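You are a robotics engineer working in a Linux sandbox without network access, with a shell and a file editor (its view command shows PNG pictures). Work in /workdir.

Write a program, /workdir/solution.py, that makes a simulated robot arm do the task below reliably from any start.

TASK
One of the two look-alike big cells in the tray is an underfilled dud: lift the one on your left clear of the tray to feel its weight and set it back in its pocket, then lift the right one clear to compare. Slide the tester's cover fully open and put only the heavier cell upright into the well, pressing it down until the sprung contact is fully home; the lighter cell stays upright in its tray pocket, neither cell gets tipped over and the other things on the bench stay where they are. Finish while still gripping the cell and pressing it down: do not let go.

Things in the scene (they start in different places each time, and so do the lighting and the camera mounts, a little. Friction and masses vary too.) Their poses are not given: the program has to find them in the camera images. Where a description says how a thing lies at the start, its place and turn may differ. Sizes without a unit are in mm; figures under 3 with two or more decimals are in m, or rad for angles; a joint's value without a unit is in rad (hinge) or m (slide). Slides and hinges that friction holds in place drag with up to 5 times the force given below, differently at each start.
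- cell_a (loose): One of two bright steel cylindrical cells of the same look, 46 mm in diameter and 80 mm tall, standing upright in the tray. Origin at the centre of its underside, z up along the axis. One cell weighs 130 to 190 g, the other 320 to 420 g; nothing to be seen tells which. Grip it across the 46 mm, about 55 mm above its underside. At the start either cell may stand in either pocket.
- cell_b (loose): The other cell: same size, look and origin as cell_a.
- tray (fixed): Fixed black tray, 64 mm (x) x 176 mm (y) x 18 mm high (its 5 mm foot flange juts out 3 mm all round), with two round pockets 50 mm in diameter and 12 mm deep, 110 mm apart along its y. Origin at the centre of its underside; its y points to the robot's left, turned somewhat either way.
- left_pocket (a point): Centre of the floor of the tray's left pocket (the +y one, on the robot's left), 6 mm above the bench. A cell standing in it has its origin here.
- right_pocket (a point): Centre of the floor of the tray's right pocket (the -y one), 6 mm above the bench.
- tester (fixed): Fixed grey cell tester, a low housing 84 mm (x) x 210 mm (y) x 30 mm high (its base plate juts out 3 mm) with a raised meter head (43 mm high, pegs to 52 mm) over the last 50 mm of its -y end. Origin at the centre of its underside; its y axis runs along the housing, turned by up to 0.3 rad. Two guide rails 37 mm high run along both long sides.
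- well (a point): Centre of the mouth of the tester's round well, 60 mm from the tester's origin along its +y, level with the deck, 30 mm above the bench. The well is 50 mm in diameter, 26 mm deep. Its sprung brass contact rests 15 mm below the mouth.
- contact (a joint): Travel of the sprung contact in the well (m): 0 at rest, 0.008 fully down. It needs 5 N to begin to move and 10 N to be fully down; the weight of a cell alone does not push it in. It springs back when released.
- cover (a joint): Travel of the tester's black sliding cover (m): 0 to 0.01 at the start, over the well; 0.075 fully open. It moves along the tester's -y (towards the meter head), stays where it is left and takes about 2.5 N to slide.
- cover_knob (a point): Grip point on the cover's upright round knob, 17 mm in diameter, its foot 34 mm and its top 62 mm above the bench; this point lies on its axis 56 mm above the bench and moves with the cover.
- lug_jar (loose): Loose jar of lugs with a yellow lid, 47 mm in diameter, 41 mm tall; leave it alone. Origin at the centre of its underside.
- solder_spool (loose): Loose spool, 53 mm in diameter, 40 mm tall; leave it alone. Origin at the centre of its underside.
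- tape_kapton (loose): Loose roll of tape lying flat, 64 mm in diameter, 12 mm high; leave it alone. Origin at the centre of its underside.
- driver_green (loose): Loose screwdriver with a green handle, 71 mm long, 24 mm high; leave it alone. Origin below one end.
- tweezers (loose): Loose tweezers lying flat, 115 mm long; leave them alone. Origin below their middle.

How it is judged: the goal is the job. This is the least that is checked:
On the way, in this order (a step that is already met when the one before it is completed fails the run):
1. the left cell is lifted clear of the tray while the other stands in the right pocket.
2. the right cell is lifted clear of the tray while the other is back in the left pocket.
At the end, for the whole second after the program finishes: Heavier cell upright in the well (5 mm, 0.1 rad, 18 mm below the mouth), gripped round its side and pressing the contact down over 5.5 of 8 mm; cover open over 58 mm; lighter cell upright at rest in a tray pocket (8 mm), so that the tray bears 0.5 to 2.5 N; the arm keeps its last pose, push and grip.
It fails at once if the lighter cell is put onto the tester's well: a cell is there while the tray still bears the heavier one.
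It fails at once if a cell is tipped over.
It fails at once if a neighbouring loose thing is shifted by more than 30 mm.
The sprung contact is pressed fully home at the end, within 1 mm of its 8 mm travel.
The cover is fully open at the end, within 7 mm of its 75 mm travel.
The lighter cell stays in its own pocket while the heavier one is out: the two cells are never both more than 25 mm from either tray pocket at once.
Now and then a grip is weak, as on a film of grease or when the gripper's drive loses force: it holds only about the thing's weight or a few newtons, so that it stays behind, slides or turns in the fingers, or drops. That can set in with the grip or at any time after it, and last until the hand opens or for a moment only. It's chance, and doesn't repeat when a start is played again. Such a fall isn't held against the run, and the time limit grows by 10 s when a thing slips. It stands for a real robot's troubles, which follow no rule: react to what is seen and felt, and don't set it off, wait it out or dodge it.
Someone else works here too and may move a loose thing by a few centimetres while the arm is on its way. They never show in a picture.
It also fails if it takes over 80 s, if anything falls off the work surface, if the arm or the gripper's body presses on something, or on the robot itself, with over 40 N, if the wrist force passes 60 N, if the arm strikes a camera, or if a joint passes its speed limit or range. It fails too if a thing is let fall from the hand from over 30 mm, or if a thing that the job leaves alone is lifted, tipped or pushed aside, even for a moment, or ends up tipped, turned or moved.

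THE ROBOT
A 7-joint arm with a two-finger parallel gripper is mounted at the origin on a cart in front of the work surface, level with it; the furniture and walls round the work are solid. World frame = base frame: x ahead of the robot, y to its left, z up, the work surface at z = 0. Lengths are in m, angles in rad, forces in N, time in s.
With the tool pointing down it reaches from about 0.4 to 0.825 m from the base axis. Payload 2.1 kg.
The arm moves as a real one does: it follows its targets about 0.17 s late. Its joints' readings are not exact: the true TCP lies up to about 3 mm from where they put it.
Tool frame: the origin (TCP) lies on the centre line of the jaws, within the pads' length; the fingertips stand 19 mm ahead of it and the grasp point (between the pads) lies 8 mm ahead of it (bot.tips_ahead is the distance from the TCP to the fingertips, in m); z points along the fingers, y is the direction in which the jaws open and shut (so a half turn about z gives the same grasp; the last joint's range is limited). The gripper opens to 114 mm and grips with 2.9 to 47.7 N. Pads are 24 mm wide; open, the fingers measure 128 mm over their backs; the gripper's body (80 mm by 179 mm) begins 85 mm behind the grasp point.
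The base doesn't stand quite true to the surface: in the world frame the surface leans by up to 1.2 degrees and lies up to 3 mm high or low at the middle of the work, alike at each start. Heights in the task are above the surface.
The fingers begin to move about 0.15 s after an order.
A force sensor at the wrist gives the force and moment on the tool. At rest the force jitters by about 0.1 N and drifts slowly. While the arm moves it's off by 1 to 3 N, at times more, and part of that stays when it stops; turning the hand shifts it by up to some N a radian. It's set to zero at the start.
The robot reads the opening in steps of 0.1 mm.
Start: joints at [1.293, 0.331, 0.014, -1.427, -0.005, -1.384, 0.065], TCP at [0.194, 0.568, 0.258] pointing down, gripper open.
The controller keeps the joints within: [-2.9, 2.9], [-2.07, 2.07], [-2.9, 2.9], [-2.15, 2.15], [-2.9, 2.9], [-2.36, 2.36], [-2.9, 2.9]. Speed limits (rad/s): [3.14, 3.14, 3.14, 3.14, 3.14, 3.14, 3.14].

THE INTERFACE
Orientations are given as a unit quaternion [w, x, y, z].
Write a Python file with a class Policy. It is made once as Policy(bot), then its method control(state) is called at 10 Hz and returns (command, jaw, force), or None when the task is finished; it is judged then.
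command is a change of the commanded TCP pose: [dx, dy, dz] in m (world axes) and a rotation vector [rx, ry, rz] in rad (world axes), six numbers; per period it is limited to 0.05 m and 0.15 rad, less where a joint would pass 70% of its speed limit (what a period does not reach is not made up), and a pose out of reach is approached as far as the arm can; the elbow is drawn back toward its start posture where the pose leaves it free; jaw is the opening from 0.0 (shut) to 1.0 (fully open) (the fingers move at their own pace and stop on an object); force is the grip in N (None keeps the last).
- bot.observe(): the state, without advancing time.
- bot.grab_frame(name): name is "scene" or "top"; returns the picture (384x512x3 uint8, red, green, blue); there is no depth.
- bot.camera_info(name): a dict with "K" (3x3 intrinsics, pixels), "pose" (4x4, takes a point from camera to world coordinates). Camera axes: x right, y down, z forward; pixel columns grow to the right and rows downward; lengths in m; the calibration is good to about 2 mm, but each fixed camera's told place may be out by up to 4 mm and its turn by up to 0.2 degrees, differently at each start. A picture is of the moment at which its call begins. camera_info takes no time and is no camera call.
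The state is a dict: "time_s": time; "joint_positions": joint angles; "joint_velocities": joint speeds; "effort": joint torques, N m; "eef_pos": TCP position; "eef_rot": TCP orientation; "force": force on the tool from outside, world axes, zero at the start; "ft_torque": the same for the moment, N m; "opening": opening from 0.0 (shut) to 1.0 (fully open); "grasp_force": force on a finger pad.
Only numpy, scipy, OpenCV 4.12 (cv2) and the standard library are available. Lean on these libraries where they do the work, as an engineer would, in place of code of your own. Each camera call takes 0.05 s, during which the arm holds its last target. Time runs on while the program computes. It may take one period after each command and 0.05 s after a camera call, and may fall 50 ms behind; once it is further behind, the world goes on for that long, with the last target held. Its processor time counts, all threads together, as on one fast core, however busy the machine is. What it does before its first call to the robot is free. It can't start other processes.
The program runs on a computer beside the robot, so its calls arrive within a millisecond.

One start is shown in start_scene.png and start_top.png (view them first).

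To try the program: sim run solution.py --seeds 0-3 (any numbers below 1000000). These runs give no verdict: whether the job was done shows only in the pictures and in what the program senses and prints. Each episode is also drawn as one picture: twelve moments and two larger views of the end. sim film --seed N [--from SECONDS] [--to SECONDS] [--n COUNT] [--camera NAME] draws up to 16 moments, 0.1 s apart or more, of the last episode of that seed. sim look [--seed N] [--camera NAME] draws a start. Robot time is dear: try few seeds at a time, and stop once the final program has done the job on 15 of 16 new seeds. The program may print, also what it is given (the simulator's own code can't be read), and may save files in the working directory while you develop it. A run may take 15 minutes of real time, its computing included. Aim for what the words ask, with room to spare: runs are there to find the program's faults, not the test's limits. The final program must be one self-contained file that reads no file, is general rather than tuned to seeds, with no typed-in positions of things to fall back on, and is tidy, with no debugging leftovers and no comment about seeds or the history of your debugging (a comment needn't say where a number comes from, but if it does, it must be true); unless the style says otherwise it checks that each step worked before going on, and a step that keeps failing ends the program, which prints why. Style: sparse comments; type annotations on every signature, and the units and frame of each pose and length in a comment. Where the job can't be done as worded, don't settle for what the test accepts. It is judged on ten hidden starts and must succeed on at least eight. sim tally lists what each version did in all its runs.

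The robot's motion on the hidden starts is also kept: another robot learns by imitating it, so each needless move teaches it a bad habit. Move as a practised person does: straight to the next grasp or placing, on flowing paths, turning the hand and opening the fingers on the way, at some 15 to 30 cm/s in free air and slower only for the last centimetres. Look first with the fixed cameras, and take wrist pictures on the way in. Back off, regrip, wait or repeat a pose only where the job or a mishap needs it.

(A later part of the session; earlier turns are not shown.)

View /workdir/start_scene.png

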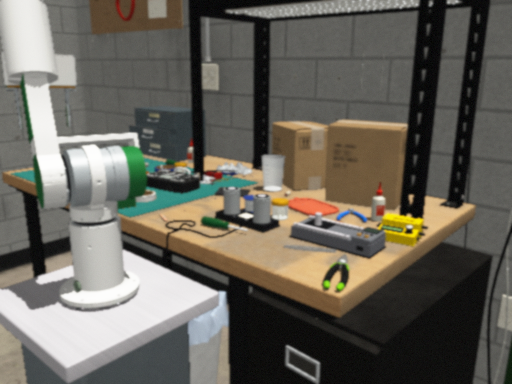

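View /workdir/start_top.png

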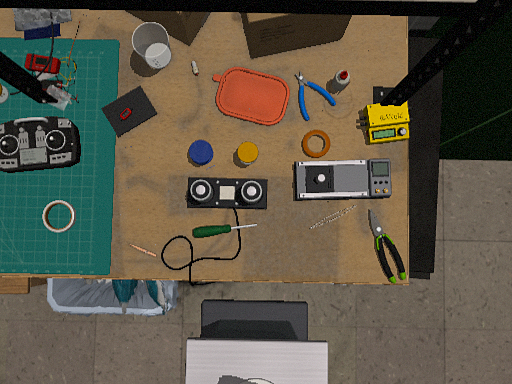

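```bash
cd /workdir; sed '/^if __name__/,$d' vis.py > exp1.py; cat >> exp1.py <<'E'
import pickle
from scipy.spatial.transform import Rotation as Ro
def down(yaw): return Ro.from_euler("z",yaw+np.pi/2)*Ro.from_euler("x",np.pi)
class Policy:
    def __init__(s,bot):
        s.bot=bot; s.st=bot.observe(); s.p=s.st["eef_pos"].copy(); s.R=Ro.from_quat(np.roll(s.st["eef_rot"],-1))
        s.jaw=1.;s.f=10.; s.log=[]; s.pics=[]; s.tag=""; s.g=s.run()
    def control(s,st):
        s.st=st; p,R=s.p.copy(),s.R
        s.log.append(dict(st,cmd=p,tag=s.tag,jaw=s.jaw))
        try: next(s.g)
        except StopIteration:
            pickle.dump((s.log,s.pics),open("log.pkl","wb")); return None
        return np.r_[s.p-p,(s.R*R.inv()).as_rotvec()],s.jaw,s.f
    def move(s,tag,p,T,yaw=None,pic=False):
        s.tag=tag; p0=s.p.copy(); R0=s.R; d=(down(yaw)*R0.inv()).as_rotvec() if yaw is not None else np.zeros(3)
        n=int(T*10)
        for i in range(1,n+1):
            u=i/n;u=u*u*(3-2*u); s.p=p0+(p-p0)*u; s.R=Ro.from_rotvec(d*u)*R0
            if pic and i%4==0: s.pic()
            yield
    def wait(s,tag,n):
        s.tag=tag
        for i in range(n): yield
    def pic(s): s.pics.append((s.tag,s.bot.observe(),s.bot.grab_frame("top"),s.bot.grab_frame("scene")))
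    def run(s):
        v=View(s.bot.grab_frame("top"),s.bot.camera_info("top"))
        c0=np.array([.58,0])
        m=match(v,cell,(.024,.024),c0,0,.086,np.array([.24,.45]),.002); cs=[]
        for k in range(2):
            p,_=peak(m,c0,0,.002); a,b=np.unravel_index(m.argmax(),m.shape); cv2.circle(m,(int(b),int(a)),15,-1,-1)
            cs.append(peak(match(v,cell,(.024,.024),p,0,.086,.004,.001),p,0,.001)[0])
        cs.sort(key=lambda c:-c[1])
        p,_,a=max(((*peak(match(v,tester,(.046,.082),c0,a,.037,np.array([.24,.45]),.004),c0,a,.004),a) for a in np.arange(-.36,.37,.06)),key=lambda r:r[1])
        A=a+np.linspace(-.05,.05,11)
        R=[peak(match(v,tester,(.046,.082),p,b,.037,.008,.001),p,b,.001) for b in A]
        k=np.argmax([r[1] for r in R]); q=np.polyfit(A[k-1:k+2],[r[1] for r in R[k-1:k+2]],2); a=-q[1]/2/q[0]
        p,s2=peak(match(v,tester,(.046,.082),p,a,.037,.008,.001),p,a,.001)
        kc=p+rot2(a)@[0,.03]
        kp,ks=peak(match(v,knob,(.016,.016),kc,a,.062,np.array([.006,.02]),.001),kc,a,.001)
        print(cs,p,a,kp)
        s.jaw=.7
        for i,c in enumerate(cs):
            yield from s.move("to",np.r_[c,.125],2.8 if i==0 else 1,a,i==0)
            yield from s.move("down",np.r_[c,.069],.8)
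            yield from s.wait("w",8); s.jaw=0;s.f=5
            yield from s.wait("close",12); s.f=25
            yield from s.wait("firm",6); s.pic()
            yield from s.move("lift",np.r_[c,.099],.7)
            yield from s.wait("hold",10); s.pic()
            yield from s.move("lower",np.r_[c,.069],.9)
            yield from s.wait("w",6); s.jaw=.7
            yield from s.wait("open",8)
            yield from s.move("up",np.r_[c,.125],.6)
        yield from s.move("to",np.r_[kp,.125],1.2);s.jaw=.4
        yield from s.move("down",np.r_[kp,.063],.8)
        yield from s.wait("w",6);s.pic(); s.jaw=0;s.f=5
        yield from s.wait("close",12); s.f=25
        yield from s.wait("firm",6)
        e=p+rot2(a)@[0,-.040]
        yield from s.move("slide",np.r_[e,.063],2)
        yield from s.wait("w",6);s.pic(); s.jaw=.4
        yield from s.wait("open",6)
        yield from s.move("up",np.r_[e,.125],.6)
        yield from s.move("to",np.r_[cs[0],.125],1.6,pic=True)
        yield from s.wait("w",4);s.pic()
E
sim run exp1.py --seeds 0; cat > pl.py <<'E'
import pickle,numpy as np,sys
np.set_printoptions(precision=1,suppress=True,linewidth=200,floatmode="fixed")
log,pics=pickle.load(open(sys.argv[1],"rb"))
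t0,t1=map(float,sys.argv[2:4]) if len(sys.argv)>2 else (0,99)
f=lambda a,w=6,p=1:" ".join(f"{x:{w}.{p}f}" for x in a)
for l in log:
  if t0<=l["time_s"]<=t1: print(f'{l["time_s"]:5.2f} {l["tag"]:6s}',f(l["cmd"]*1e3),"|",f((l["eef_pos"]-l["cmd"])*1e3,5),"|",f(l["force"],5),"|",f(l["ft_torque"],5,2),"| %.1f %.1f"%(l["opening"]*114,l["grasp_force"]))
E
python3 pl.py log.pkl 0 20
```

```bash
cd /workdir; python3 pl.py log.pkl 20 40; ls pics
```

```text
seed 0: ran (33.2 s, 0.05 s of it while the program computed)
  peaks (forces smoothed over 0.04 s; joint_speed as a share of its limit): {'wrist_N': 37.9, 'joint_speed': 0.33}
  printed:
    [array([0.44622257, 0.20773587]), array([0.4672353 , 0.10026872])] [ 0.49747279 -0.11119713] 0.2824501844871897 [ 0.48940938 -0.08537104]
seed 0 drawn, picture: /workdir/pics/film_15_0.png
1 run
 0.00         191.9  569.9  254.7 |   0.0   0.0   0.0 |   0.0   0.0   0.0 | -0.00 -0.00 -0.01 | 114.0 0.0
 0.20 to      192.8  568.6  254.2 |  -0.9   1.3   0.5 |  -0.4  -0.1  -0.1 | -0.01  0.01 -0.00 | 114.0 0.0
 0.30 to      195.6  564.6  252.8 |  -2.9   4.9   2.1 |  -0.4  -0.4  -0.1 | -0.03  0.00  0.00 | 111.1 0.0
 0.40 to      200.0  558.3  250.6 |  -5.7   9.0   4.9 |  -0.6   0.1   0.5 | -0.00  0.01 -0.01 | 99.3 0.0
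 0.60 to      206.0  549.8  247.5 |  -4.2   7.8   6.0 |  -0.6  -0.1  -0.1 | -0.02  0.03 -0.00 | 80.6 0.0
 0.70 to      213.3  539.4  243.8 |  -8.5  12.7   7.8 |  -0.9   0.2   0.1 |  0.01  0.03 -0.01 | 79.9 0.0
 0.80 to      221.9  527.1  239.4 | -12.1  16.4   9.0 |  -1.1   0.5  -0.3 |  0.01  0.05 -0.00 | 79.8 0.0
 0.90 to      231.6  513.3  234.4 | -13.2  18.9  10.2 |  -0.8  -0.3  -0.2 | -0.00  0.03  0.02 | 79.8 0.0
 1.10 to      242.3  498.1  229.0 |  -6.2  10.8   9.3 |   0.3  -0.5  -0.1 | -0.05 -0.05 -0.01 | 79.8 0.0
 1.20 to      253.8  481.7  223.1 | -15.3  22.7  11.1 |   0.5   1.3  -0.1 |  0.03 -0.01 -0.00 | 79.8 0.0
 1.30 to      266.0  464.3  216.9 | -18.3  26.2  12.2 |  -1.4  -0.2  -0.0 | -0.02  0.02 -0.00 | 79.8 0.0
 1.40 to      278.8  446.1  210.4 | -18.0  27.3  12.9 |  -0.7   1.3  -0.4 |  0.01  0.03 -0.01 | 79.8 0.0
 1.60 to      292.0  427.4  203.7 | -10.6  15.8  10.8 |  -1.5   1.0   0.1 |  0.04  0.13  0.01 | 79.8 0.0
 1.70 to      305.5  408.2  196.8 | -19.9  28.5  12.8 |  -3.6   1.5   0.1 |  0.13  0.29  0.01 | 79.8 0.0
 1.80 to      319.1  388.8  189.9 | -19.9  29.9  13.7 |  -1.8   0.6  -0.2 | -0.00  0.07  0.01 | 79.8 0.0
 1.90 to      332.7  369.5  182.9 | -19.0  29.7  14.0 |  -0.7  -0.2   0.1 | -0.01  0.05 -0.00 | 79.8 0.0
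 2.10 to      346.1  350.3  176.1 | -11.3  16.5  11.2 |  -1.7   0.0   0.6 | -0.00  0.09  0.00 | 79.8 0.0
 2.20 to      359.3  331.5  169.3 | -19.7  27.9  12.8 |  -4.7   1.7   0.2 |  0.17  0.27  0.01 | 79.8 0.0
 2.30 to      372.1  313.3  162.8 | -18.5  28.6  13.5 |  -1.7   0.8   0.7 | -0.03  0.06 -0.01 | 79.8 0.0
 2.40 to      384.3  295.9  156.6 | -16.7  27.0  14.3 |  -1.0  -0.6  -0.7 | -0.05  0.03  0.00 | 79.8 0.0
 2.60 to      395.8  279.5  150.7 |  -8.9  14.3  12.3 |  -1.7  -0.9   0.1 | -0.05  0.04  0.01 | 79.8 0.0
 2.70 to      406.5  264.3  145.3 | -15.5  23.2  13.3 |  -3.2   1.8  -0.5 |  0.09  0.20  0.01 | 79.8 0.0
 2.80 to      416.2  250.5  140.3 | -13.5  23.0  13.4 |  -1.0   0.1  -0.9 |  0.02  0.06 -0.00 | 79.8 0.0
 2.90 to      424.8  238.3  135.9 | -11.4  19.5  12.7 |  -1.5  -0.9   0.3 | -0.03  0.08  0.01 | 79.8 0.0
 3.10 to      432.1  227.8  132.2 |  -6.1  11.0   9.6 |  -1.9   0.7   0.3 | -0.01  0.11  0.00 | 79.8 0.0
 3.20 to      438.1  219.3  129.1 |  -7.9  14.2   9.5 |  -2.9   0.3  -0.0 |  0.05  0.14  0.00 | 79.8 0.0
 3.30 to      442.5  213.0  126.9 |  -5.9  11.4   8.7 |  -2.1  -0.5  -0.3 | -0.02  0.10  0.01 | 79.8 0.0
 3.40 to      445.3  209.1  125.5 |  -3.2   6.9   7.6 |  -2.5  -0.8   0.4 | -0.03  0.09 -0.00 | 79.8 0.0
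 3.60 to      446.2  207.7  125.0 |   0.9  -0.3   4.5 |  -2.5  -0.3  -0.5 | -0.05  0.09 -0.00 | 79.8 0.0
 3.70 down    446.2  207.7  122.6 |   1.7  -1.5   5.9 |  -2.2  -0.5   0.1 | -0.03  0.07  0.01 | 79.8 0.0
 3.80 down    446.2  207.7  116.2 |   1.9  -1.8  10.1 |  -2.0  -0.6   0.4 | -0.03  0.10 -0.00 | 79.8 0.0
 3.90 down    446.2  207.7  107.3 |   2.0  -1.8  14.4 |  -2.0  -0.6  -0.2 | -0.03  0.10 -0.00 | 79.8 0.0
 4.00 down    446.2  207.7   97.0 |   2.0  -2.0  17.2 |  -2.8   0.1   0.2 | -0.03  0.10 -0.00 | 79.8 0.0
 4.10 down    446.2  207.7   86.7 |   2.0  -2.0  18.2 |  -2.0  -0.8   0.1 | -0.02  0.09  0.02 | 79.8 0.0
 4.20 down    446.2  207.7   77.8 |   1.8  -2.0  17.3 |  -1.8  -0.8   0.5 | -0.02  0.09 -0.00 | 79.8 0.0
 4.30 down    446.2  207.7   71.4 |   1.8  -2.1  14.3 |  -2.0  -0.6   0.1 | -0.03  0.08 -0.01 | 79.8 0.0
 4.40 down    446.2  207.7   69.0 |   1.7  -2.1   9.4 |  -2.7  -0.2  -0.2 | -0.01  0.10  0.02 | 79.8 0.0
 4.50 w       446.2  207.7   69.0 |   1.7  -2.1   5.2 |  -2.0  -0.4  -0.1 | -0.03  0.08  0.00 | 79.8 0.0
 4.60 w       446.2  207.7   69.0 |   1.9  -2.1   3.6 |  -2.0  -0.3   0.1 | -0.03  0.10  0.00 | 79.8 0.0
 4.70 w       446.2  207.7   69.0 |   1.9  -1.9   3.1 |  -2.4  -0.4   0.2 | -0.03  0.08  0.01 | 79.8 0.0
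 4.80 w       446.2  207.7   69.0 |   1.8  -1.8   2.9 |  -2.3  -0.4   0.0 | -0.04  0.09  0.01 | 79.8 0.0
 4.90 w       446.2  207.7   69.0 |   1.8  -1.9   2.8 |  -2.2  -0.4   0.1 | -0.02  0.09 -0.00 | 79.8 0.0
 5.00 w       446.2  207.7   69.0 |   1.8  -2.0   2.6 |  -2.3  -0.4   0.1 | -0.03  0.09  0.00 | 79.8 0.0
 5.10 w       446.2  207.7   69.0 |   1.8  -2.0   2.4 |  -2.4  -0.4  -0.1 | -0.02  0.10 -0.01 | 79.8 0.0
 5.20 w       446.2  207.7   69.0 |   1.8  -2.1   2.3 |  -2.4  -0.5  -0.0 | -0.03  0.09  0.01 | 79.8 0.0
 5.30 close   446.2  207.7   69.0 |   1.7  -2.1   2.2 |  -2.2  -0.4  -0.0 | -0.02  0.09 -0.02 | 79.8 0.0
 5.40 close   446.2  207.7   69.0 |   1.7  -2.2   2.1 |  -2.4  -0.3  -0.1 | -0.04  0.09  0.01 | 76.9 0.0
 5.50 close   446.2  207.7   69.0 |   1.6  -2.2   1.9 |  -2.4  -0.5  -0.0 | -0.04  0.08  0.00 | 65.1 0.0
 5.60 close   446.2  207.7   69.0 |   1.3  -2.3   2.0 |  -2.6  -0.3   0.4 | -0.03  0.11 -0.01 | 51.8 0.0
 5.70 close   446.2  207.7   69.0 |  -0.0  -3.0   2.1 |  -1.7  -0.3  -0.2 | -0.04  0.20 -0.01 | 46.1 5.0
 5.80 close   446.2  207.7   69.0 |  -0.1  -2.9   2.1 |  -3.1  -0.8  -0.6 | -0.12  0.32 -0.00 | 46.1 5.0
 5.90 close   446.2  207.7   69.0 |  -0.1  -2.9   2.1 |  -3.6  -1.2  -0.5 | -0.16  0.49  0.00 | 46.1 5.0
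 6.00 close   446.2  207.7   69.0 |  -0.0  -2.8   2.1 |  -4.1  -1.2  -0.6 | -0.22  0.63  0.01 | 46.1 5.0
 6.10 close   446.2  207.7   69.0 |   0.1  -2.8   2.3 |  -4.9  -1.2   0.2 | -0.27  0.77 -0.00 | 46.1 5.0
 6.20 close   446.2  207.7   69.0 |   0.3  -2.7   2.4 |  -5.5  -1.6   0.7 | -0.30  0.92 -0.01 | 46.0 5.0
 6.30 close   446.2  207.7   69.0 |   0.4  -2.7   2.6 |  -6.2  -1.9   1.1 | -0.37  1.06 -0.02 | 46.0 5.0
 6.40 close   446.2  207.7   69.0 |   0.5  -2.6   2.6 |  -6.8  -2.1   1.7 | -0.42  1.19  0.01 | 46.0 5.0
 6.50 firm    446.2  207.7   69.0 |   0.5  -2.6   2.6 |  -7.1  -2.1   1.6 | -0.47  1.30  0.01 | 45.8 25.0
 6.60 firm    446.2  207.7   69.0 |   0.5  -2.7   2.6 |  -7.0  -2.2   1.8 | -0.45  1.30  0.01 | 45.8 25.0
 6.70 firm    446.2  207.7   69.0 |   0.5  -2.6   2.6 |  -7.0  -2.1   1.8 | -0.46  1.29 -0.00 | 45.8 25.0
 6.80 firm    446.2  207.7   69.0 |   0.6  -2.7   2.7 |  -7.0  -2.1   1.9 | -0.45  1.27 -0.02 | 45.8 25.0
 6.90 firm    446.2  207.7   69.0 |   0.5  -2.7   2.6 |  -7.2  -2.2   1.9 | -0.45  1.29 -0.00 | 45.8 25.0
 7.00 firm    446.2  207.7   69.0 |   0.5  -2.6   2.6 |  -7.1  -1.9   1.8 | -0.45  1.28 -0.00 | 45.8 25.0
 7.20 lift    446.2  207.7   70.7 |   0.5  -2.6   1.0 |  -6.9  -2.0   0.6 | -0.46  1.26  0.01 | 45.8 25.0
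 7.30 lift    446.2  207.7   74.9 |   0.5  -2.6  -3.0 |  -6.1  -1.9  -2.8 | -0.41  1.12  0.01 | 45.8 25.0
 7.40 lift    446.2  207.7   80.8 |   0.4  -2.7  -6.6 |  -4.3  -0.9  -2.0 | -0.18  0.61  0.00 | 45.8 25.0
 7.50 lift    446.2  207.7   87.2 |   0.4  -2.7  -7.8 |  -4.5  -0.9  -1.9 | -0.21  0.69  0.02 | 45.8 25.0
 7.60 lift    446.2  207.7   93.1 |   3.8  -1.5  -6.7 |  -2.0  -0.4  -1.8 | -0.04  0.07  0.01 | 45.8 25.0
 7.70 lift    446.2  207.7   97.3 |   5.0  -0.6  -4.0 |  -2.3  -0.0  -1.8 | -0.01  0.09 -0.01 | 45.8 25.0
 7.80 lift    446.2  207.7   99.0 |   3.2  -1.6  -1.2 |  -2.0  -0.0  -1.4 | -0.04  0.08  0.01 | 45.8 25.0
 7.90 hold    446.2  207.7   99.0 |   2.6  -1.8   1.5 |  -2.1  -0.1  -1.2 | -0.04  0.08  0.00 | 45.8 25.0
 8.00 hold    446.2  207.7   99.0 |   2.7  -1.7   2.5 |  -2.2  -0.4  -1.5 | -0.04  0.10 -0.00 | 45.8 25.0
 8.10 hold    446.2  207.7   99.0 |   2.9  -1.6   2.7 |  -1.7  -0.1  -1.4 | -0.01  0.05 -0.00 | 45.8 25.0
 8.20 hold    446.2  207.7   99.0 |   2.4  -1.8   2.8 |  -2.1  -0.4  -1.6 | -0.01  0.09 -0.00 | 45.8 25.0
 8.30 hold    446.2  207.7   99.0 |   2.4  -1.8   2.8 |  -2.0  -0.4  -1.6 | -0.02  0.08 -0.01 | 45.8 25.0
 8.40 hold    446.2  207.7   99.0 |   2.3  -1.8   2.9 |  -2.2  -0.5  -1.4 | -0.04  0.08 -0.01 | 45.8 25.0
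 8.50 hold    446.2  207.7   99.0 |   2.3  -1.8   3.0 |  -2.0  -0.3  -1.5 | -0.03  0.09 -0.01 | 45.8 25.0
 8.60 hold    446.2  207.7   99.0 |   2.3  -1.8   3.1 |  -2.1  -0.4  -1.4 | -0.04  0.09 -0.01 | 45.8 25.0
 8.70 hold    446.2  207.7   99.0 |   2.4  -1.7   3.1 |  -2.1  -0.4  -1.5 | -0.02  0.08 -0.01 | 45.8 25.0
 8.80 hold    446.2  207.7   99.0 |   2.4  -1.7   3.2 |  -2.1  -0.4  -1.5 | -0.03  0.09 -0.00 | 45.8 25.0
 9.00 lower   446.2  207.7   98.0 |   2.5  -1.7   4.3 |  -2.2  -0.4  -1.5 | -0.02  0.09  0.01 | 45.8 25.0
 9.10 lower   446.2  207.7   95.2 |   2.7  -1.6   7.0 |  -2.4  -0.4  -1.4 | -0.04  0.12 -0.01 | 45.8 25.0
 9.20 lower   446.2  207.7   91.2 |   3.2  -1.3  10.2 |  -2.2  -0.6  -1.2 | -0.03  0.11 -0.01 | 45.8 25.0
 9.30 lower   446.2  207.7   86.5 |   2.9  -1.5  11.5 |  -2.2  -0.6  -1.5 | -0.03  0.08  0.00 | 45.8 25.0
 9.40 lower   446.2  207.7   81.5 |   2.6  -1.9  11.6 |  -2.6  -0.5  -1.0 | -0.05  0.08 -0.00 | 45.8 25.0
 9.50 lower   446.2  207.7   76.8 |   2.3  -1.9  11.0 |  -2.3  -0.3  -1.5 | -0.04  0.09  0.00 | 45.8 25.0
 9.60 lower   446.2  207.7   72.8 |   2.1  -2.1  10.4 |  -2.4  -1.0   7.1 |  0.05  0.08  0.01 | 45.8 25.0
 9.70 lower   446.2  207.7   70.0 |   1.7  -2.3  11.5 |  -6.7  -2.0  22.8 | -0.02  0.39  0.00 | 45.8 25.1
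 9.80 lower   446.2  207.7   69.0 |   1.7  -2.4  12.3 | -10.2  -2.7  30.9 | -0.40  1.58  0.01 | 45.8 25.0
 9.90 w       446.2  207.7   69.0 |   1.7  -2.5  12.2 | -12.6  -2.9  35.9 | -0.40  2.11  0.03 | 45.8 25.0
10.00 w       446.2  207.7   69.0 |   1.7  -2.5  12.2 | -13.0  -3.2  36.2 | -0.44  2.22  0.03 | 45.8 25.0
10.10 w       446.2  207.7   69.0 |   1.7  -2.5  12.2 | -13.1  -3.2  36.4 | -0.46  2.24  0.03 | 45.8 25.0
10.20 w       446.2  207.7   69.0 |   1.7  -2.5  12.2 | -13.1  -3.2  36.4 | -0.47  2.23  0.03 | 45.8 25.0
10.30 w       446.2  207.7   69.0 |   1.7  -2.5  12.2 | -13.1  -3.3  36.4 | -0.44  2.23  0.04 | 45.8 25.0
10.40 w       446.2  207.7   69.0 |   1.7  -2.5  12.2 | -13.1  -3.2  36.3 | -0.46  2.23  0.04 | 45.8 25.0
10.50 open    446.2  207.7   69.0 |   1.7  -2.5  12.2 | -13.0  -3.1  36.4 | -0.47  2.24  0.02 | 45.8 25.0
10.60 open    446.2  207.7   69.0 |   3.2  -1.9   7.3 |  -0.9  -2.5  -1.4 | -0.23  0.03  0.00 | 48.7 0.0
10.70 open    446.2  207.7   69.0 |   0.1  -1.6   3.6 |  -2.0  -0.5  -0.1 | -0.04  0.12  0.00 | 60.4 0.1
10.80 open    446.2  207.7   69.0 |   0.8  -1.9   2.8 |  -2.6  -0.7   0.3 | -0.03  0.12  0.00 | 73.7 0.0
10.90 open    446.2  207.7   69.0 |   3.0  -1.9   2.7 |  -2.0  -0.4   0.1 | -0.01  0.10  0.00 | 79.1 0.0
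11.00 open    446.2  207.7   69.0 |   2.9  -1.9   2.6 |  -2.0  -0.4  -0.4 | -0.02  0.08  0.00 | 79.7 0.0
11.10 open    446.2  207.7   69.0 |   2.8  -1.9   2.7 |  -2.1  -0.6  -0.1 | -0.02  0.08 -0.00 | 79.8 0.0
11.20 open    446.2  207.7   69.0 |   2.5  -1.9   2.6 |  -2.2  -0.3  -0.2 | -0.04  0.08  0.00 | 79.8 0.0
11.30 up      446.2  207.7   73.1 |   2.0  -2.1  -1.5 |  -2.4  -0.6  -0.0 | -0.02  0.09  0.00 | 79.8 0.0
11.40 up      446.2  207.7   83.5 |   0.2  -3.0 -11.1 |  -2.1  -0.5  -0.6 | -0.02  0.09  0.02 | 79.8 0.0
11.50 up      446.2  207.7   97.0 |  -1.6  -4.1 -17.9 |  -2.4  -0.6  -1.7 | -0.04  0.09 -0.00 | 79.8 0.0
11.60 up      446.2  207.7  110.5 |  -0.1  -3.4 -19.2 |  -2.7  -0.5  -0.0 | -0.03  0.09 -0.00 | 79.8 0.0
11.70 up      446.2  207.7  120.9 |   2.1  -2.4 -15.9 |  -2.4  -0.9   0.4 | -0.02  0.07 -0.01 | 79.8 0.0
11.80 up      446.2  207.7  125.0 |   2.3  -2.1  -8.4 |  -2.2  -0.3   0.5 | -0.02  0.09 -0.01 | 79.8 0.0
11.90 to      446.8  204.7  125.0 |   1.8   0.8  -1.1 |  -1.7  -0.6   0.2 | -0.02  0.06 -0.00 | 79.8 0.0
12.00 to      448.4  196.6  125.0 |  -0.4   8.5   1.5 |  -1.9  -0.5  -0.3 | -0.02  0.08  0.01 | 79.8 0.0
12.10 to      450.8  184.5  125.0 |  -1.5  16.7   2.8 |  -2.4   0.4  -0.4 |  0.05  0.09  0.01 | 79.8 0.0
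12.20 to      453.6  169.9  125.0 |  -0.8  20.9   4.2 |  -2.0  -0.5   0.9 | -0.00  0.08 -0.00 | 79.8 0.0
12.30 to      456.7  154.0  125.0 |  -1.6  22.7   3.9 |  -2.5   0.1  -0.3 | -0.01  0.10  0.01 | 79.8 0.0
12.40 to      459.8  138.1  125.0 |  -1.9  22.9   3.7 |  -3.0   0.2  -0.8 | -0.03  0.08 -0.00 | 79.8 0.0
12.50 to      462.7  123.5  125.0 |  -1.4  21.2   3.7 |  -2.4   0.7  -0.2 | -0.02  0.09  0.00 | 79.8 0.0
12.60 to      465.0  111.4  125.0 |  -0.6  17.0   3.8 |  -1.9   0.3   0.5 | -0.04  0.09 -0.00 | 79.8 0.0
12.70 to      466.6  103.3  125.0 |   0.2  12.2   3.7 |  -2.3  -1.3   0.1 | -0.04  0.09 -0.00 | 79.8 0.0
12.80 to      467.2  100.3  125.0 |   1.1   5.6   3.4 |  -2.3  -0.3  -0.0 | -0.04  0.07  0.01 | 79.8 0.0
12.90 down    467.2  100.3  122.6 |   1.8   0.4   5.5 |  -2.2  -0.6  -0.0 | -0.07  0.09 -0.00 | 79.8 0.0
13.00 down    467.2  100.3  116.2 |   2.3  -1.6  10.9 |  -2.0  -0.7   0.3 | -0.02  0.09 -0.00 | 79.8 0.0
13.10 down    467.2  100.3  107.3 |   2.6  -2.6  16.0 |  -1.9   0.0   0.1 | -0.03  0.08 -0.00 | 79.8 0.0
13.20 down    467.2  100.3   97.0 |   2.4  -2.4  18.6 |  -2.3  -0.4   0.7 | -0.05  0.10 -0.00 | 79.8 0.0
13.30 down    467.2  100.3   86.7 |   2.1  -2.2  19.1 |  -1.6  -0.5  -0.3 | -0.03  0.10  0.00 | 79.8 0.0
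13.40 down    467.2  100.3   77.8 |   1.9  -2.0  17.7 |  -2.1  -0.3  -0.0 | -0.03  0.10  0.01 | 79.8 0.0
13.50 down    467.2  100.3   71.4 |   1.8  -2.0  14.6 |  -2.5  -0.0  -0.1 | -0.02  0.11  0.00 | 79.8 0.0
13.60 down    467.2  100.3   69.0 |   1.7  -2.0   9.5 |  -2.2  -0.3  -0.5 | -0.04  0.07 -0.01 | 79.8 0.0
13.70 w       467.2  100.3   69.0 |   1.7  -2.1   5.2 |  -2.1  -0.5  -0.2 | -0.04  0.09 -0.01 | 79.8 0.0
13.80 w       467.2  100.3   69.0 |   1.8  -2.1   3.6 |  -2.2  -0.6   0.2 | -0.01  0.07 -0.02 | 79.8 0.0
13.90 w       467.2  100.3   69.0 |   2.0  -2.0   3.1 |  -2.2  -0.3   0.3 | -0.02  0.08  0.01 | 79.8 0.0
14.00 w       467.2  100.3   69.0 |   2.0  -2.0   3.0 |  -2.2  -0.1   0.3 | -0.02  0.09  0.00 | 79.8 0.0
14.10 w       467.2  100.3   69.0 |   1.9  -1.9   2.9 |  -2.3  -0.1   0.4 | -0.02  0.10 -0.00 | 79.8 0.0
14.20 w       467.2  100.3   69.0 |   1.8  -1.9   2.8 |  -2.2  -0.2   0.2 | -0.02  0.10 -0.01 | 79.8 0.0
14.30 w       467.2  100.3   69.0 |   1.8  -1.9   2.8 |  -2.2  -0.2   0.2 | -0.02  0.10 -0.01 | 79.8 0.0
14.40 w       467.2  100.3   69.0 |   1.8  -2.0   2.7 |  -2.1  -0.4   0.1 | -0.02  0.10  0.01 | 79.8 0.0
14.50 close   467.2  100.3   69.0 |   1.8  -2.0   2.7 |  -2.2  -0.2   0.2 | -0.03  0.09 -0.01 | 79.8 0.0
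14.60 close   467.2  100.3   69.0 |   1.8  -2.0   2.6 |  -2.2  -0.2   0.3 | -0.03  0.09  0.01 | 76.9 0.0
14.70 close   467.2  100.3   69.0 |   1.8  -2.1   2.5 |  -2.2  -0.4   0.2 | -0.03  0.08  0.00 | 65.1 0.0
14.80 close   467.2  100.3   69.0 |   0.9  -2.3   2.5 |  -2.4  -0.6   0.9 | -0.05  0.10  0.01 | 51.8 0.0
14.90 close   467.2  100.3   69.0 |  -0.6  -2.8   2.4 |  -3.6  -0.9   2.6 | -0.11  0.47  0.02 | 46.1 4.9
15.00 close   467.2  100.3   69.0 |  -0.6  -2.8   2.3 |  -5.1  -1.0   4.5 | -0.14  0.80  0.01 | 46.1 4.9
15.10 close   467.2  100.3   69.0 |  -0.5  -2.8   2.3 |  -6.1  -1.1   6.3 | -0.19  1.05  0.02 | 46.1 4.9
15.20 close   467.2  100.3   69.0 |  -0.5  -2.8   2.3 |  -6.5  -1.3   6.8 | -0.20  1.07  0.03 | 46.1 4.9
15.30 close   467.2  100.3   69.0 |  -0.5  -2.8   2.3 |  -6.5  -1.2   7.2 | -0.19  1.12  0.03 | 46.1 4.9
15.40 close   467.2  100.3   69.0 |  -0.5  -2.8   2.3 |  -6.7  -1.2   7.4 | -0.20  1.15  0.02 | 46.1 4.9
15.50 close   467.2  100.3   69.0 |  -0.5  -2.8   2.3 |  -6.5  -1.3   7.1 | -0.19  1.11  0.01 | 46.1 4.9
15.60 close   467.2  100.3   69.0 |  -0.5  -2.8   2.3 |  -6.6  -1.4   7.2 | -0.19  1.10  0.02 | 46.1 4.9
15.70 firm    467.2  100.3   69.0 |  -0.5  -2.9   2.3 |  -6.6  -1.2   7.2 | -0.21  1.13  0.05 | 45.8 24.8
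15.80 firm    467.2  100.3   69.0 |  -0.5  -2.9   2.3 |  -6.6  -1.2   7.2 | -0.19  1.11  0.04 | 45.8 24.8
15.90 firm    467.2  100.3   69.0 |  -0.5  -2.8   2.3 |  -6.4  -1.2   7.2 | -0.18  1.09  0.03 | 45.8 24.8
16.00 firm    467.2  100.3   69.0 |  -0.5  -2.8   2.3 |  -6.4  -1.2   7.3 | -0.19  1.09  0.06 | 45.8 24.9
16.10 firm    467.2  100.3   69.0 |  -0.5  -2.9   2.3 |  -6.3  -1.1   7.3 | -0.19  1.10  0.05 | 45.8 24.9
16.20 firm    467.2  100.3   69.0 |  -0.5  -2.9   2.3 |  -6.4  -1.2   7.2 | -0.20  1.09  0.03 | 45.8 24.9
16.40 lift    467.2  100.3   70.7 |  -0.5  -2.8   0.7 |  -6.5  -1.3   5.9 | -0.20  1.06  0.03 | 45.8 24.8
16.50 lift    467.2  100.3   74.9 |  -0.4  -2.9  -3.5 |  -4.7  -1.6  -1.5 | -0.31  0.80  0.01 | 45.8 24.8
16.60 lift    467.2  100.3   80.8 |  -0.5  -2.9  -7.8 |  -2.7  -1.0  -3.5 | -0.17  0.21 -0.00 | 45.8 24.9
16.70 lift    467.2  100.3   87.2 |  -0.8  -2.8  -9.2 |  -3.1  -0.2  -3.7 | -0.12  0.21  0.00 | 45.8 24.9
16.80 lift    467.2  100.3   93.1 |   0.4  -2.4  -8.3 |  -2.0   0.0  -3.4 |  0.00  0.11 -0.00 | 45.8 24.9
16.90 lift    467.2  100.3   97.3 |   3.9  -1.8  -5.5 |  -0.1  -0.1  -3.4 |  0.02 -0.12  0.00 | 45.8 24.9
17.00 lift    467.2  100.3   99.0 |   2.9  -2.0  -1.9 |  -2.2  -0.5  -3.1 | -0.02  0.10 -0.01 | 45.8 24.9
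17.10 hold    467.2  100.3   99.0 |   2.5  -2.3   1.1 |  -1.8  -0.3  -2.7 | -0.05  0.09  0.01 | 45.8 24.9
17.20 hold    467.2  100.3   99.0 |   2.5  -2.0   2.3 |  -1.9  -0.5  -3.2 | -0.05  0.06  0.01 | 45.8 24.9
17.30 hold    467.2  100.3   99.0 |   2.1  -1.8   2.6 |  -2.3  -0.5  -3.4 | -0.05  0.08  0.00 | 45.8 24.9
17.40 hold    467.2  100.3   99.0 |   1.9  -1.4   2.7 |  -2.3  -0.6  -3.3 | -0.04  0.09  0.01 | 45.8 24.9
17.50 hold    467.2  100.3   99.0 |   1.9  -1.4   2.7 |  -2.2  -0.7  -3.4 | -0.05  0.08  0.02 | 45.8 24.9
17.60 hold    467.2  100.3   99.0 |   1.9  -1.6   2.8 |  -2.2  -0.7  -3.7 | -0.06  0.08  0.02 | 45.8 24.9
17.70 hold    467.2  100.3   99.0 |   1.9  -1.7   2.8 |  -2.3  -0.6  -3.5 | -0.05  0.09  0.01 | 45.8 24.9
17.80 hold    467.2  100.3   99.0 |   2.0  -1.8   2.9 |  -2.3  -0.4  -3.4 | -0.02  0.08 -0.01 | 45.8 24.9
17.90 hold    467.2  100.3   99.0 |   2.1  -1.9   2.9 |  -2.3  -0.4  -3.5 | -0.04  0.09 -0.01 | 45.8 24.9
18.00 hold    467.2  100.3   99.0 |   2.1  -1.9   3.0 |  -2.2  -0.4  -3.4 | -0.04  0.08  0.02 | 45.8 24.9
18.20 lower   467.2  100.3   98.0 |   2.2  -2.0   4.1 |  -2.2  -0.4  -3.5 | -0.05  0.07  0.00 | 45.8 24.9
18.30 lower   467.2  100.3   95.2 |   2.4  -1.9   6.8 |  -2.0  -0.6  -3.3 | -0.04  0.09  0.01 | 45.8 24.9
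18.40 lower   467.2  100.3   91.2 |   3.8  -1.6  10.6 |  -2.1  -0.4  -2.6 | -0.05  0.10  0.01 | 45.8 24.9
18.50 lower   467.2  100.3   86.5 |   4.1  -1.5  12.2 |  -2.4  -0.5  -2.9 | -0.02  0.10  0.01 | 45.8 24.9
18.60 lower   467.2  100.3   81.5 |   3.1  -1.8  11.9 |  -2.7  -0.0  -3.1 | -0.05  0.08  0.02 | 45.8 24.9
18.70 lower   467.2  100.3   76.8 |   2.6  -1.9  11.2 |  -1.9  -0.6  -3.3 | -0.05  0.10  0.01 | 45.8 24.9
18.80 lower   467.2  100.3   72.8 |   2.3  -2.1  10.3 |  -4.1  -0.2   8.3 |  0.16 -0.09  0.01 | 45.8 25.0
18.90 lower   467.2  100.3   70.0 |   2.4  -2.1  12.8 |  -7.0  -0.8  24.9 |  0.05  0.87  0.02 | 45.8 25.0
19.00 lower   467.2  100.3   69.0 |   2.4  -2.3  13.6 | -11.5  -1.4  35.4 |  0.04  1.67  0.06 | 45.9 25.0
19.10 w       467.2  100.3   69.0 |   6.2  -2.3  13.8 |  -8.9  -0.5  31.7 |  0.09  1.35  0.02 | 45.8 24.9
19.20 w       467.2  100.3   69.0 |   7.2  -2.3  13.9 |  -9.4  -0.3  33.0 |  0.06  1.48 -0.00 | 45.8 24.9
19.30 w       467.2  100.3   69.0 |   7.2  -2.3  13.9 |  -9.9  -0.2  33.4 |  0.05  1.56  0.03 | 45.8 24.9
19.40 w       467.2  100.3   69.0 |   7.2  -2.3  13.9 | -10.0  -0.4  33.5 |  0.04  1.58  0.04 | 45.8 24.9
19.50 w       467.2  100.3   69.0 |   7.2  -2.3  13.9 | -10.1  -0.3  33.7 |  0.06  1.59  0.02 | 45.8 24.9
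19.60 w       467.2  100.3   69.0 |   7.2  -2.3  13.9 | -10.0  -0.2  33.8 |  0.04  1.60  0.05 | 45.8 24.9
19.70 open    467.2  100.3   69.0 |   7.2  -2.3  13.8 | -10.0  -0.2  33.7 |  0.05  1.64  0.03 | 45.8 24.9
19.80 open    467.2  100.3   69.0 |   7.9  -1.6   8.5 |   0.5  -1.1  -1.5 | -0.02 -0.49 -0.02 | 48.8 1.3
19.90 open    467.2  100.3   69.0 |   0.6  -0.5   4.2 |  -4.2  -0.5  -0.8 | -0.03  0.23 -0.00 | 60.6 0.2
20.00 open    467.2  100.3   69.0 |   0.1  -1.4   2.9 |  -2.6  -0.2  -0.6 | -0.03  0.19 -0.01 | 73.8 0.3
```

```text
20.00 open    467.2  100.3   69.0 |   0.1  -1.4   2.9 |  -2.6  -0.2  -0.6 | -0.03  0.19 -0.01 | 73.8 0.3
20.10 open    467.2  100.3   69.0 |   1.9  -2.8   2.7 |  -2.0  -0.7  -0.1 | -0.02  0.09 -0.00 | 79.1 0.0
20.20 open    467.2  100.3   69.0 |   3.2  -2.4   2.7 |  -2.2  -0.4  -0.0 | -0.01  0.07 -0.01 | 79.7 0.0
20.30 open    467.2  100.3   69.0 |   2.7  -2.5   2.7 |  -2.2  -0.4  -0.1 | -0.01  0.09  0.01 | 79.8 0.0
20.40 open    467.2  100.3   69.0 |   2.8  -2.3   2.7 |  -2.2  -0.5   0.1 | -0.04  0.09  0.01 | 79.8 0.0
20.50 up      467.2  100.3   73.1 |   2.3  -2.4  -1.4 |  -2.0  -0.5  -0.1 | -0.04  0.08  0.01 | 79.8 0.0
20.60 up      467.2  100.3   83.5 |   0.2  -3.0 -11.1 |  -1.5  -0.4  -0.5 | -0.01  0.07  0.00 | 79.8 0.0
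20.70 up      467.2  100.3   97.0 |  -1.7  -3.7 -17.7 |  -1.9  -0.4  -1.1 | -0.03  0.10  0.00 | 79.8 0.0
20.80 up      467.2  100.3  110.5 |  -0.1  -2.9 -19.1 |  -2.6  -0.9  -0.0 | -0.03  0.09 -0.00 | 79.8 0.0
20.90 up      467.2  100.3  120.9 |   2.1  -1.8 -15.9 |  -2.2  -0.4  -0.7 | -0.02  0.08 -0.00 | 79.8 0.0
21.00 up      467.2  100.3  125.0 |   2.3  -1.5  -8.4 |  -2.6  -0.6   0.4 | -0.03  0.08  0.02 | 79.8 0.0
21.10 to      467.7   96.6  125.0 |   1.8   2.1  -1.2 |  -1.8  -0.2   0.4 | -0.02  0.08  0.00 | 79.8 0.0
21.20 to      468.9   86.5  125.0 |   0.4  11.0   1.6 |  -2.1  -0.2   0.5 | -0.01  0.10  0.00 | 79.8 0.0
21.30 to      470.7   71.3  125.0 |  -0.8  19.9   2.3 |  -2.6   0.9  -0.2 | -0.00  0.10  0.00 | 79.8 0.0
21.40 to      473.0   52.1  125.0 |  -1.4  25.7   2.6 |  -2.1   0.9  -0.3 |  0.01  0.08  0.00 | 79.8 0.0
21.50 to      475.6   30.4  125.0 |  -1.7  30.2   3.3 |  -2.2   0.0  -0.5 | -0.01  0.08 -0.01 | 79.8 0.0
21.60 to      478.3    7.4  125.0 |  -1.7  33.2   4.4 |  -2.0   0.4   0.2 | -0.01  0.10  0.00 | 79.8 0.0
21.70 to      481.1  -15.5  125.0 |  -1.7  34.2   4.7 |  -2.7  -0.6   0.2 | -0.04  0.08  0.00 | 79.8 0.0
21.80 to      483.7  -37.2  125.0 |  -1.5  33.2   4.8 |  -2.1   0.1   0.2 | -0.03  0.09 -0.00 | 79.8 0.0
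21.90 to      485.9  -56.4  125.0 |  -1.3  29.7   4.8 |  -2.4  -0.1   0.6 | -0.01  0.10  0.01 | 79.8 0.0
22.00 to      487.8  -71.6  125.0 |  -1.0  23.5   4.8 |  -2.5  -0.1   0.7 | -0.05  0.09 -0.02 | 79.8 0.0
22.10 to      489.0  -81.7  125.0 |  -0.3  16.7   4.8 |  -2.1  -1.2   0.8 | -0.05  0.08 -0.00 | 79.8 0.0
22.20 to      489.4  -85.4  125.0 |   0.6   7.6   4.7 |  -2.2  -0.5  -0.4 | -0.06  0.09 -0.00 | 79.8 0.0
22.30 down    489.4  -85.4  122.3 |   1.1   0.3   6.7 |  -1.8  -0.2   0.1 | -0.05  0.07  0.00 | 79.8 0.0
22.40 down    489.4  -85.4  115.3 |   1.1  -2.4  11.7 |  -2.5  -0.1   0.3 | -0.03  0.12 -0.01 | 76.9 0.0
22.50 down    489.4  -85.4  105.4 |   3.4  -2.5  17.6 |  -2.4  -0.4   0.8 | -0.04  0.09  0.00 | 65.1 0.0
22.60 down    489.4  -85.4   94.0 |   4.1  -2.3  20.3 |  -3.2  -0.1   0.8 | -0.03  0.10 -0.01 | 51.8 0.0
22.70 down    489.4  -85.4   82.6 |   3.3  -2.0  20.7 |  -2.1  -0.1   0.6 | -0.02  0.07  0.00 | 46.4 0.0
22.80 down    489.4  -85.4   72.7 |   2.7  -1.9  19.3 |  -2.3  -0.1  -0.2 | -0.02  0.09 -0.01 | 45.7 0.0
22.90 down    489.4  -85.4   65.7 |   2.2  -1.9  15.8 |  -2.2   0.2   0.1 | -0.01  0.10  0.01 | 45.7 0.0
23.00 down    489.4  -85.4   63.0 |   1.9  -2.0  10.3 |  -2.8  -0.5  -0.0 | -0.05  0.10  0.01 | 45.7 0.0
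23.10 w       489.4  -85.4   63.0 |   1.8  -2.0   5.5 |  -2.4  -0.1   0.1 | -0.03  0.07 -0.00 | 45.7 0.0
23.20 w       489.4  -85.4   63.0 |   1.9  -2.0   3.7 |  -2.6  -0.1   0.0 | -0.00  0.10  0.00 | 45.7 0.0
23.30 w       489.4  -85.4   63.0 |   2.0  -1.8   3.2 |  -2.3  -0.1   0.2 | -0.01  0.10 -0.01 | 45.7 0.0
23.40 w       489.4  -85.4   63.0 |   2.0  -1.9   2.9 |  -2.2  -0.2   0.2 | -0.01  0.09 -0.01 | 45.7 0.0
23.50 w       489.4  -85.4   63.0 |   1.9  -1.9   2.7 |  -2.2  -0.1   0.1 | -0.04  0.08 -0.00 | 45.7 0.0
23.60 w       489.4  -85.4   63.0 |   1.8  -2.0   2.5 |  -2.1  -0.2   0.2 | -0.04  0.08 -0.00 | 45.7 0.0
23.80 close   489.4  -85.4   63.0 |   1.7  -2.0   2.2 |  -2.2  -0.4   0.2 | -0.03  0.11  0.01 | 45.7 0.0
23.90 close   489.4  -85.4   63.0 |   1.7  -2.0   2.1 |  -2.2  -0.3   0.1 | -0.03  0.09 -0.00 | 42.6 0.0
24.00 close   489.4  -85.4   63.0 |   1.6  -2.0   1.9 |  -2.4  -0.4   0.0 | -0.01  0.09 -0.00 | 30.9 0.0
24.10 close   489.4  -85.4   63.0 |  -2.5  -2.1   1.7 |  -6.3   0.1   3.3 | -0.20  1.12  0.00 | 17.6 2.9
24.20 close   489.4  -85.4   63.0 |  -2.7  -2.3   1.7 |  -6.8  -0.2   2.7 | -0.01  1.12 -0.02 | 17.0 5.0
24.30 close   489.4  -85.4   63.0 |  -2.7  -2.3   1.7 |  -7.6  -0.2   2.9 |  0.01  1.29 -0.00 | 17.0 5.0
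24.40 close   489.4  -85.4   63.0 |  -2.7  -2.2   1.7 |  -7.7  -0.3   2.8 | -0.01  1.30 -0.04 | 17.0 5.0
24.50 close   489.4  -85.4   63.0 |  -2.7  -2.2   1.7 |  -7.7  -0.3   2.8 | -0.01  1.27 -0.03 | 17.0 5.0
24.60 close   489.4  -85.4   63.0 |  -2.7  -2.2   1.7 |  -7.6  -0.2   2.8 |  0.00  1.26 -0.02 | 17.0 5.0
24.70 close   489.4  -85.4   63.0 |  -2.7  -2.2   1.7 |  -7.8  -0.2   2.7 | -0.01  1.27 -0.02 | 17.0 5.0
24.80 close   489.4  -85.4   63.0 |  -2.7  -2.2   1.7 |  -7.7  -0.0   2.9 | -0.01  1.27 -0.02 | 17.0 5.0
24.90 close   489.4  -85.4   63.0 |  -2.7  -2.2   1.7 |  -7.7  -0.3   2.9 | -0.00  1.28 -0.02 | 17.0 5.0
25.00 firm    489.4  -85.4   63.0 |  -2.7  -2.2   1.7 |  -7.8  -0.2   2.8 |  0.01  1.27 -0.04 | 16.7 24.9
25.10 firm    489.4  -85.4   63.0 |  -2.7  -2.2   1.7 |  -7.7  -0.3   2.8 |  0.01  1.25 -0.04 | 16.7 24.9
25.20 firm    489.4  -85.4   63.0 |  -2.7  -2.2   1.7 |  -7.7  -0.2   2.9 |  0.01  1.26 -0.04 | 16.7 24.9
25.30 firm    489.4  -85.4   63.0 |  -2.7  -2.2   1.7 |  -7.7  -0.2   2.8 | -0.00  1.25 -0.05 | 16.7 24.9
25.40 firm    489.4  -85.4   63.0 |  -2.7  -2.2   1.7 |  -7.7  -0.3   2.8 |  0.02  1.25 -0.03 | 16.7 24.9
25.50 firm    489.4  -85.4   63.0 |  -2.7  -2.2   1.7 |  -7.7  -0.1   2.8 |  0.01  1.27 -0.04 | 16.7 24.9
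25.60 slide   489.5  -85.8   63.0 |  -2.8  -1.8   1.7 |  -7.8  -0.3   2.9 |  0.02  1.26 -0.04 | 16.7 24.9
25.70 slide   489.9  -87.2   63.0 |  -3.3  -0.5   1.7 |  -8.1   0.3   4.0 |  0.13  1.34 -0.04 | 16.7 24.9
25.80 slide   490.6  -89.3   63.0 |  -3.9   1.6   1.7 |  -8.5   1.3   5.6 |  0.34  1.39 -0.04 | 16.7 24.9
25.90 slide   491.4  -92.1   63.0 |  -4.7   4.4   1.7 |  -8.7   1.5   6.4 |  0.30  1.46 -0.07 | 16.7 25.0
26.00 slide   492.4  -95.4   63.0 |  -5.7   7.6   1.7 |  -8.6   4.3   5.2 |  0.92  1.45 -0.07 | 16.7 24.9
26.10 slide   493.6  -99.2   63.0 |  -6.8  11.4   1.7 |  -9.9   7.0   7.1 |  1.48  1.71 -0.11 | 16.7 25.0
26.20 slide   494.8 -103.5   63.0 |  -7.7  14.1   1.7 | -11.5   7.8   7.5 |  1.70  1.96 -0.13 | 16.7 25.0
26.30 slide   496.2 -108.0   63.0 |  -7.9  14.9   1.7 | -11.3   8.3   7.6 |  1.68  1.97 -0.14 | 16.7 25.0
26.40 slide   497.6 -112.7   63.0 |  -8.1  15.4   1.7 | -11.4   7.5   8.4 |  1.69  2.02 -0.13 | 16.7 25.0
26.50 slide   499.0 -117.5   63.0 |  -8.2  15.6   1.8 | -11.9   8.2   8.8 |  1.66  2.04 -0.12 | 16.7 25.0
26.60 slide   500.5 -122.3   63.0 |  -8.3  15.6   1.8 | -12.2   8.1   9.1 |  1.68  2.06 -0.14 | 16.7 25.0
26.70 slide   501.9 -127.0   63.0 |  -8.3  15.5   1.9 | -12.2   8.4   8.8 |  1.67  2.08 -0.14 | 16.7 25.0
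26.80 slide   503.2 -131.5   63.0 |  -8.3  15.2   1.9 | -12.4   7.8   9.3 |  1.65  2.11 -0.13 | 16.7 25.0
26.90 slide   504.5 -135.7   63.0 |  -8.2  14.8   1.9 | -12.5   7.9   9.1 |  1.63  2.12 -0.12 | 16.7 25.0
27.00 slide   505.6 -139.6   63.0 |  -8.1  14.2   1.9 | -12.7   7.8   9.8 |  1.64  2.15 -0.13 | 16.7 25.0
27.10 slide   506.6 -142.9   63.0 |  -7.9  13.6   2.0 | -11.7   7.8   9.5 |  1.62  2.15 -0.12 | 16.7 25.0
27.20 slide   507.5 -145.7   63.0 |  -7.7  12.7   2.0 | -12.9   7.6  10.0 |  1.60  2.19 -0.10 | 16.7 25.0
27.30 slide   508.1 -147.8   63.0 |  -7.5  11.7   2.0 | -12.1   7.5   9.3 |  1.58  2.18 -0.11 | 16.7 25.0
27.40 slide   508.5 -149.1   63.0 |  -7.1  10.5   2.1 | -12.3   7.6  10.0 |  1.58  2.20 -0.09 | 16.7 25.0
27.50 slide   508.6 -149.6   63.0 |  -6.7   9.1   2.1 | -12.3   7.9  10.2 |  1.57  2.19 -0.10 | 16.7 25.0
27.60 w       508.6 -149.6   63.0 |  -6.4   8.0   2.1 | -12.5   7.6  10.0 |  1.57  2.20 -0.10 | 16.7 25.0
27.70 w       508.6 -149.6   63.0 |  -6.3   7.6   2.1 | -12.5   7.5  10.0 |  1.56  2.19 -0.09 | 16.7 25.0
27.80 w       508.6 -149.6   63.0 |  -6.2   7.4   2.1 | -12.6   7.6  10.8 |  1.55  2.22 -0.11 | 16.7 25.0
27.90 w       508.6 -149.6   63.0 |  -6.2   7.2   2.1 | -12.8   7.4  11.6 |  1.54  2.24 -0.11 | 16.7 25.0
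28.00 w       508.6 -149.6   63.0 |  -6.1   7.0   2.1 | -13.0   7.5  12.5 |  1.54  2.28 -0.11 | 16.7 25.0
28.10 w       508.6 -149.6   63.0 |  -6.0   6.8   2.0 | -13.0   7.4  13.4 |  1.55  2.31 -0.12 | 16.7 25.0
28.30 open    508.6 -149.6   63.0 |  -5.9   6.6   2.0 | -13.3   7.5  14.3 |  1.54  2.34 -0.11 | 16.7 25.0
28.40 open    508.6 -149.6   63.0 |  -4.1   4.4   1.4 |  -7.6   2.0   0.3 |  0.50  1.21 -0.05 | 19.7 2.4
28.50 open    508.6 -149.6   63.0 |   2.6  -0.6   2.8 |  -2.1  -1.0  -0.1 | -0.05  0.02 -0.00 | 31.3 0.0
28.60 open    508.6 -149.6   63.0 |   2.7  -2.3   3.5 |  -2.0  -0.4  -0.2 | -0.03  0.09 -0.00 | 42.9 0.0
28.70 open    508.6 -149.6   63.0 |   2.5  -2.3   3.4 |  -2.0  -0.2   0.1 | -0.03  0.10 -0.00 | 45.3 0.0
28.80 open    508.6 -149.6   63.0 |   2.3  -2.3   3.1 |  -2.0  -0.2   0.1 | -0.02  0.09  0.00 | 45.5 0.0
28.90 up      508.6 -149.6   67.6 |   2.0  -2.2  -1.4 |  -2.2  -0.3   0.1 | -0.02  0.10 -0.00 | 45.5 0.0
29.00 up      508.6 -149.6   79.1 |   1.3  -2.0 -11.6 |  -1.6  -0.4  -0.1 | -0.02  0.09  0.00 | 45.7 0.0
29.10 up      508.6 -149.6   94.0 |   1.1  -1.9 -18.8 |  -1.5  -0.1  -0.1 | -0.05  0.08  0.02 | 45.7 0.0
29.20 up      508.6 -149.6  108.9 |   1.7  -2.0 -20.7 |  -2.2  -1.3  -0.1 | -0.02  0.08 -0.02 | 45.7 0.0
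29.30 up      508.6 -149.6  120.4 |   2.2  -2.2 -17.4 |  -3.0  -0.7   0.9 | -0.05  0.08  0.01 | 45.7 0.0
29.40 up      508.6 -149.6  125.0 |   2.5  -2.2  -9.2 |  -2.7  -0.6   0.7 | -0.04  0.09  0.00 | 45.7 0.0
29.50 to      507.9 -145.6  125.0 |   3.0  -6.0  -1.3 |  -2.5   0.2   0.5 | -0.05  0.10  0.01 | 45.7 0.0
29.60 to      505.9 -134.3  125.0 |   4.1 -15.7   2.0 |  -2.8  -0.6  -0.8 | -0.07  0.13 -0.01 | 45.7 0.0
29.70 to      502.9 -116.6  125.0 |   7.4 -25.9   4.1 |  -1.6  -1.0  -0.6 | -0.07  0.08  0.00 | 45.7 0.0
29.90 to      498.9  -93.8  125.0 |   6.2 -24.6   3.4 |  -1.9  -0.3  -0.8 | -0.04  0.11 -0.01 | 45.7 0.0
30.00 to      494.1  -66.7  125.0 |   7.9 -42.6   3.4 |  -2.5  -1.6  -1.0 | -0.14  0.10 -0.00 | 45.7 0.0
30.10 to      488.9  -36.5  125.0 |   9.7 -49.2   3.4 |  -3.1  -1.6   1.1 | -0.07  0.10 -0.01 | 45.7 0.0
30.20 to      483.2   -4.3  125.0 |  12.0 -49.9   3.3 |  -2.2  -1.4   0.5 | -0.04  0.08  0.01 | 45.7 0.0
30.40 to      477.4   29.1  125.0 |   9.3 -37.9   3.4 |  -1.7  -0.5   0.0 | -0.03  0.09 -0.01 | 45.7 0.0
30.50 to      471.6   62.4  125.0 |  10.4 -56.1   3.8 |  -2.0  -1.8  -0.2 | -0.17  0.09  0.00 | 45.7 0.0
30.60 to      466.0   94.7  125.0 |  10.2 -54.7   3.4 |  -2.2  -0.5  -0.2 |  0.03  0.09 -0.01 | 45.7 0.0
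30.70 to      460.7  124.9  125.0 |  12.4 -48.8   3.5 |  -2.3   0.9   0.2 |  0.02  0.02 -0.00 | 45.7 0.0
30.90 to      456.0  151.9  125.0 |   8.5 -31.5   3.5 |  -2.2  -0.6   0.1 | -0.03  0.08  0.01 | 45.7 0.0
31.00 to      452.0  174.8  125.0 |   8.4 -42.1   3.6 |  -1.9  -1.6   0.7 | -0.17  0.06 -0.01 | 45.7 0.0
31.10 to      448.9  192.4  125.0 |   5.3 -36.6   3.2 |  -2.0  -1.2   0.5 | -0.04  0.08  0.00 | 45.7 0.0
31.20 to      446.9  203.7  125.0 |   4.6 -23.2   3.4 |  -1.9   1.9   0.1 |  0.16  0.03  0.01 | 45.7 0.0
31.40 to      446.2  207.7  125.0 |   1.9  -8.0   3.4 |  -2.3  -0.7   0.2 | -0.04  0.08 -0.00 | 45.7 0.0
31.50 w       446.2  207.7  125.0 |   1.8  -4.5   3.2 |  -2.4  -0.2   0.3 | -0.02  0.08  0.00 | 45.7 0.0
31.60 w       446.2  207.7  125.0 |   1.8  -2.9   3.0 |  -2.3  -0.5   0.2 | -0.02  0.08 -0.00 | 45.7 0.0
31.70 w       446.2  207.7  125.0 |   2.0  -2.6   2.9 |  -2.2  -0.3   0.1 | -0.02  0.09 -0.01 | 45.7 0.0
31.80 w       446.2  207.7  125.0 |   2.2  -3.0   2.8 |  -2.1  -0.6   0.2 | -0.03  0.09  0.01 | 45.7 0.0
film_15_0.png
```

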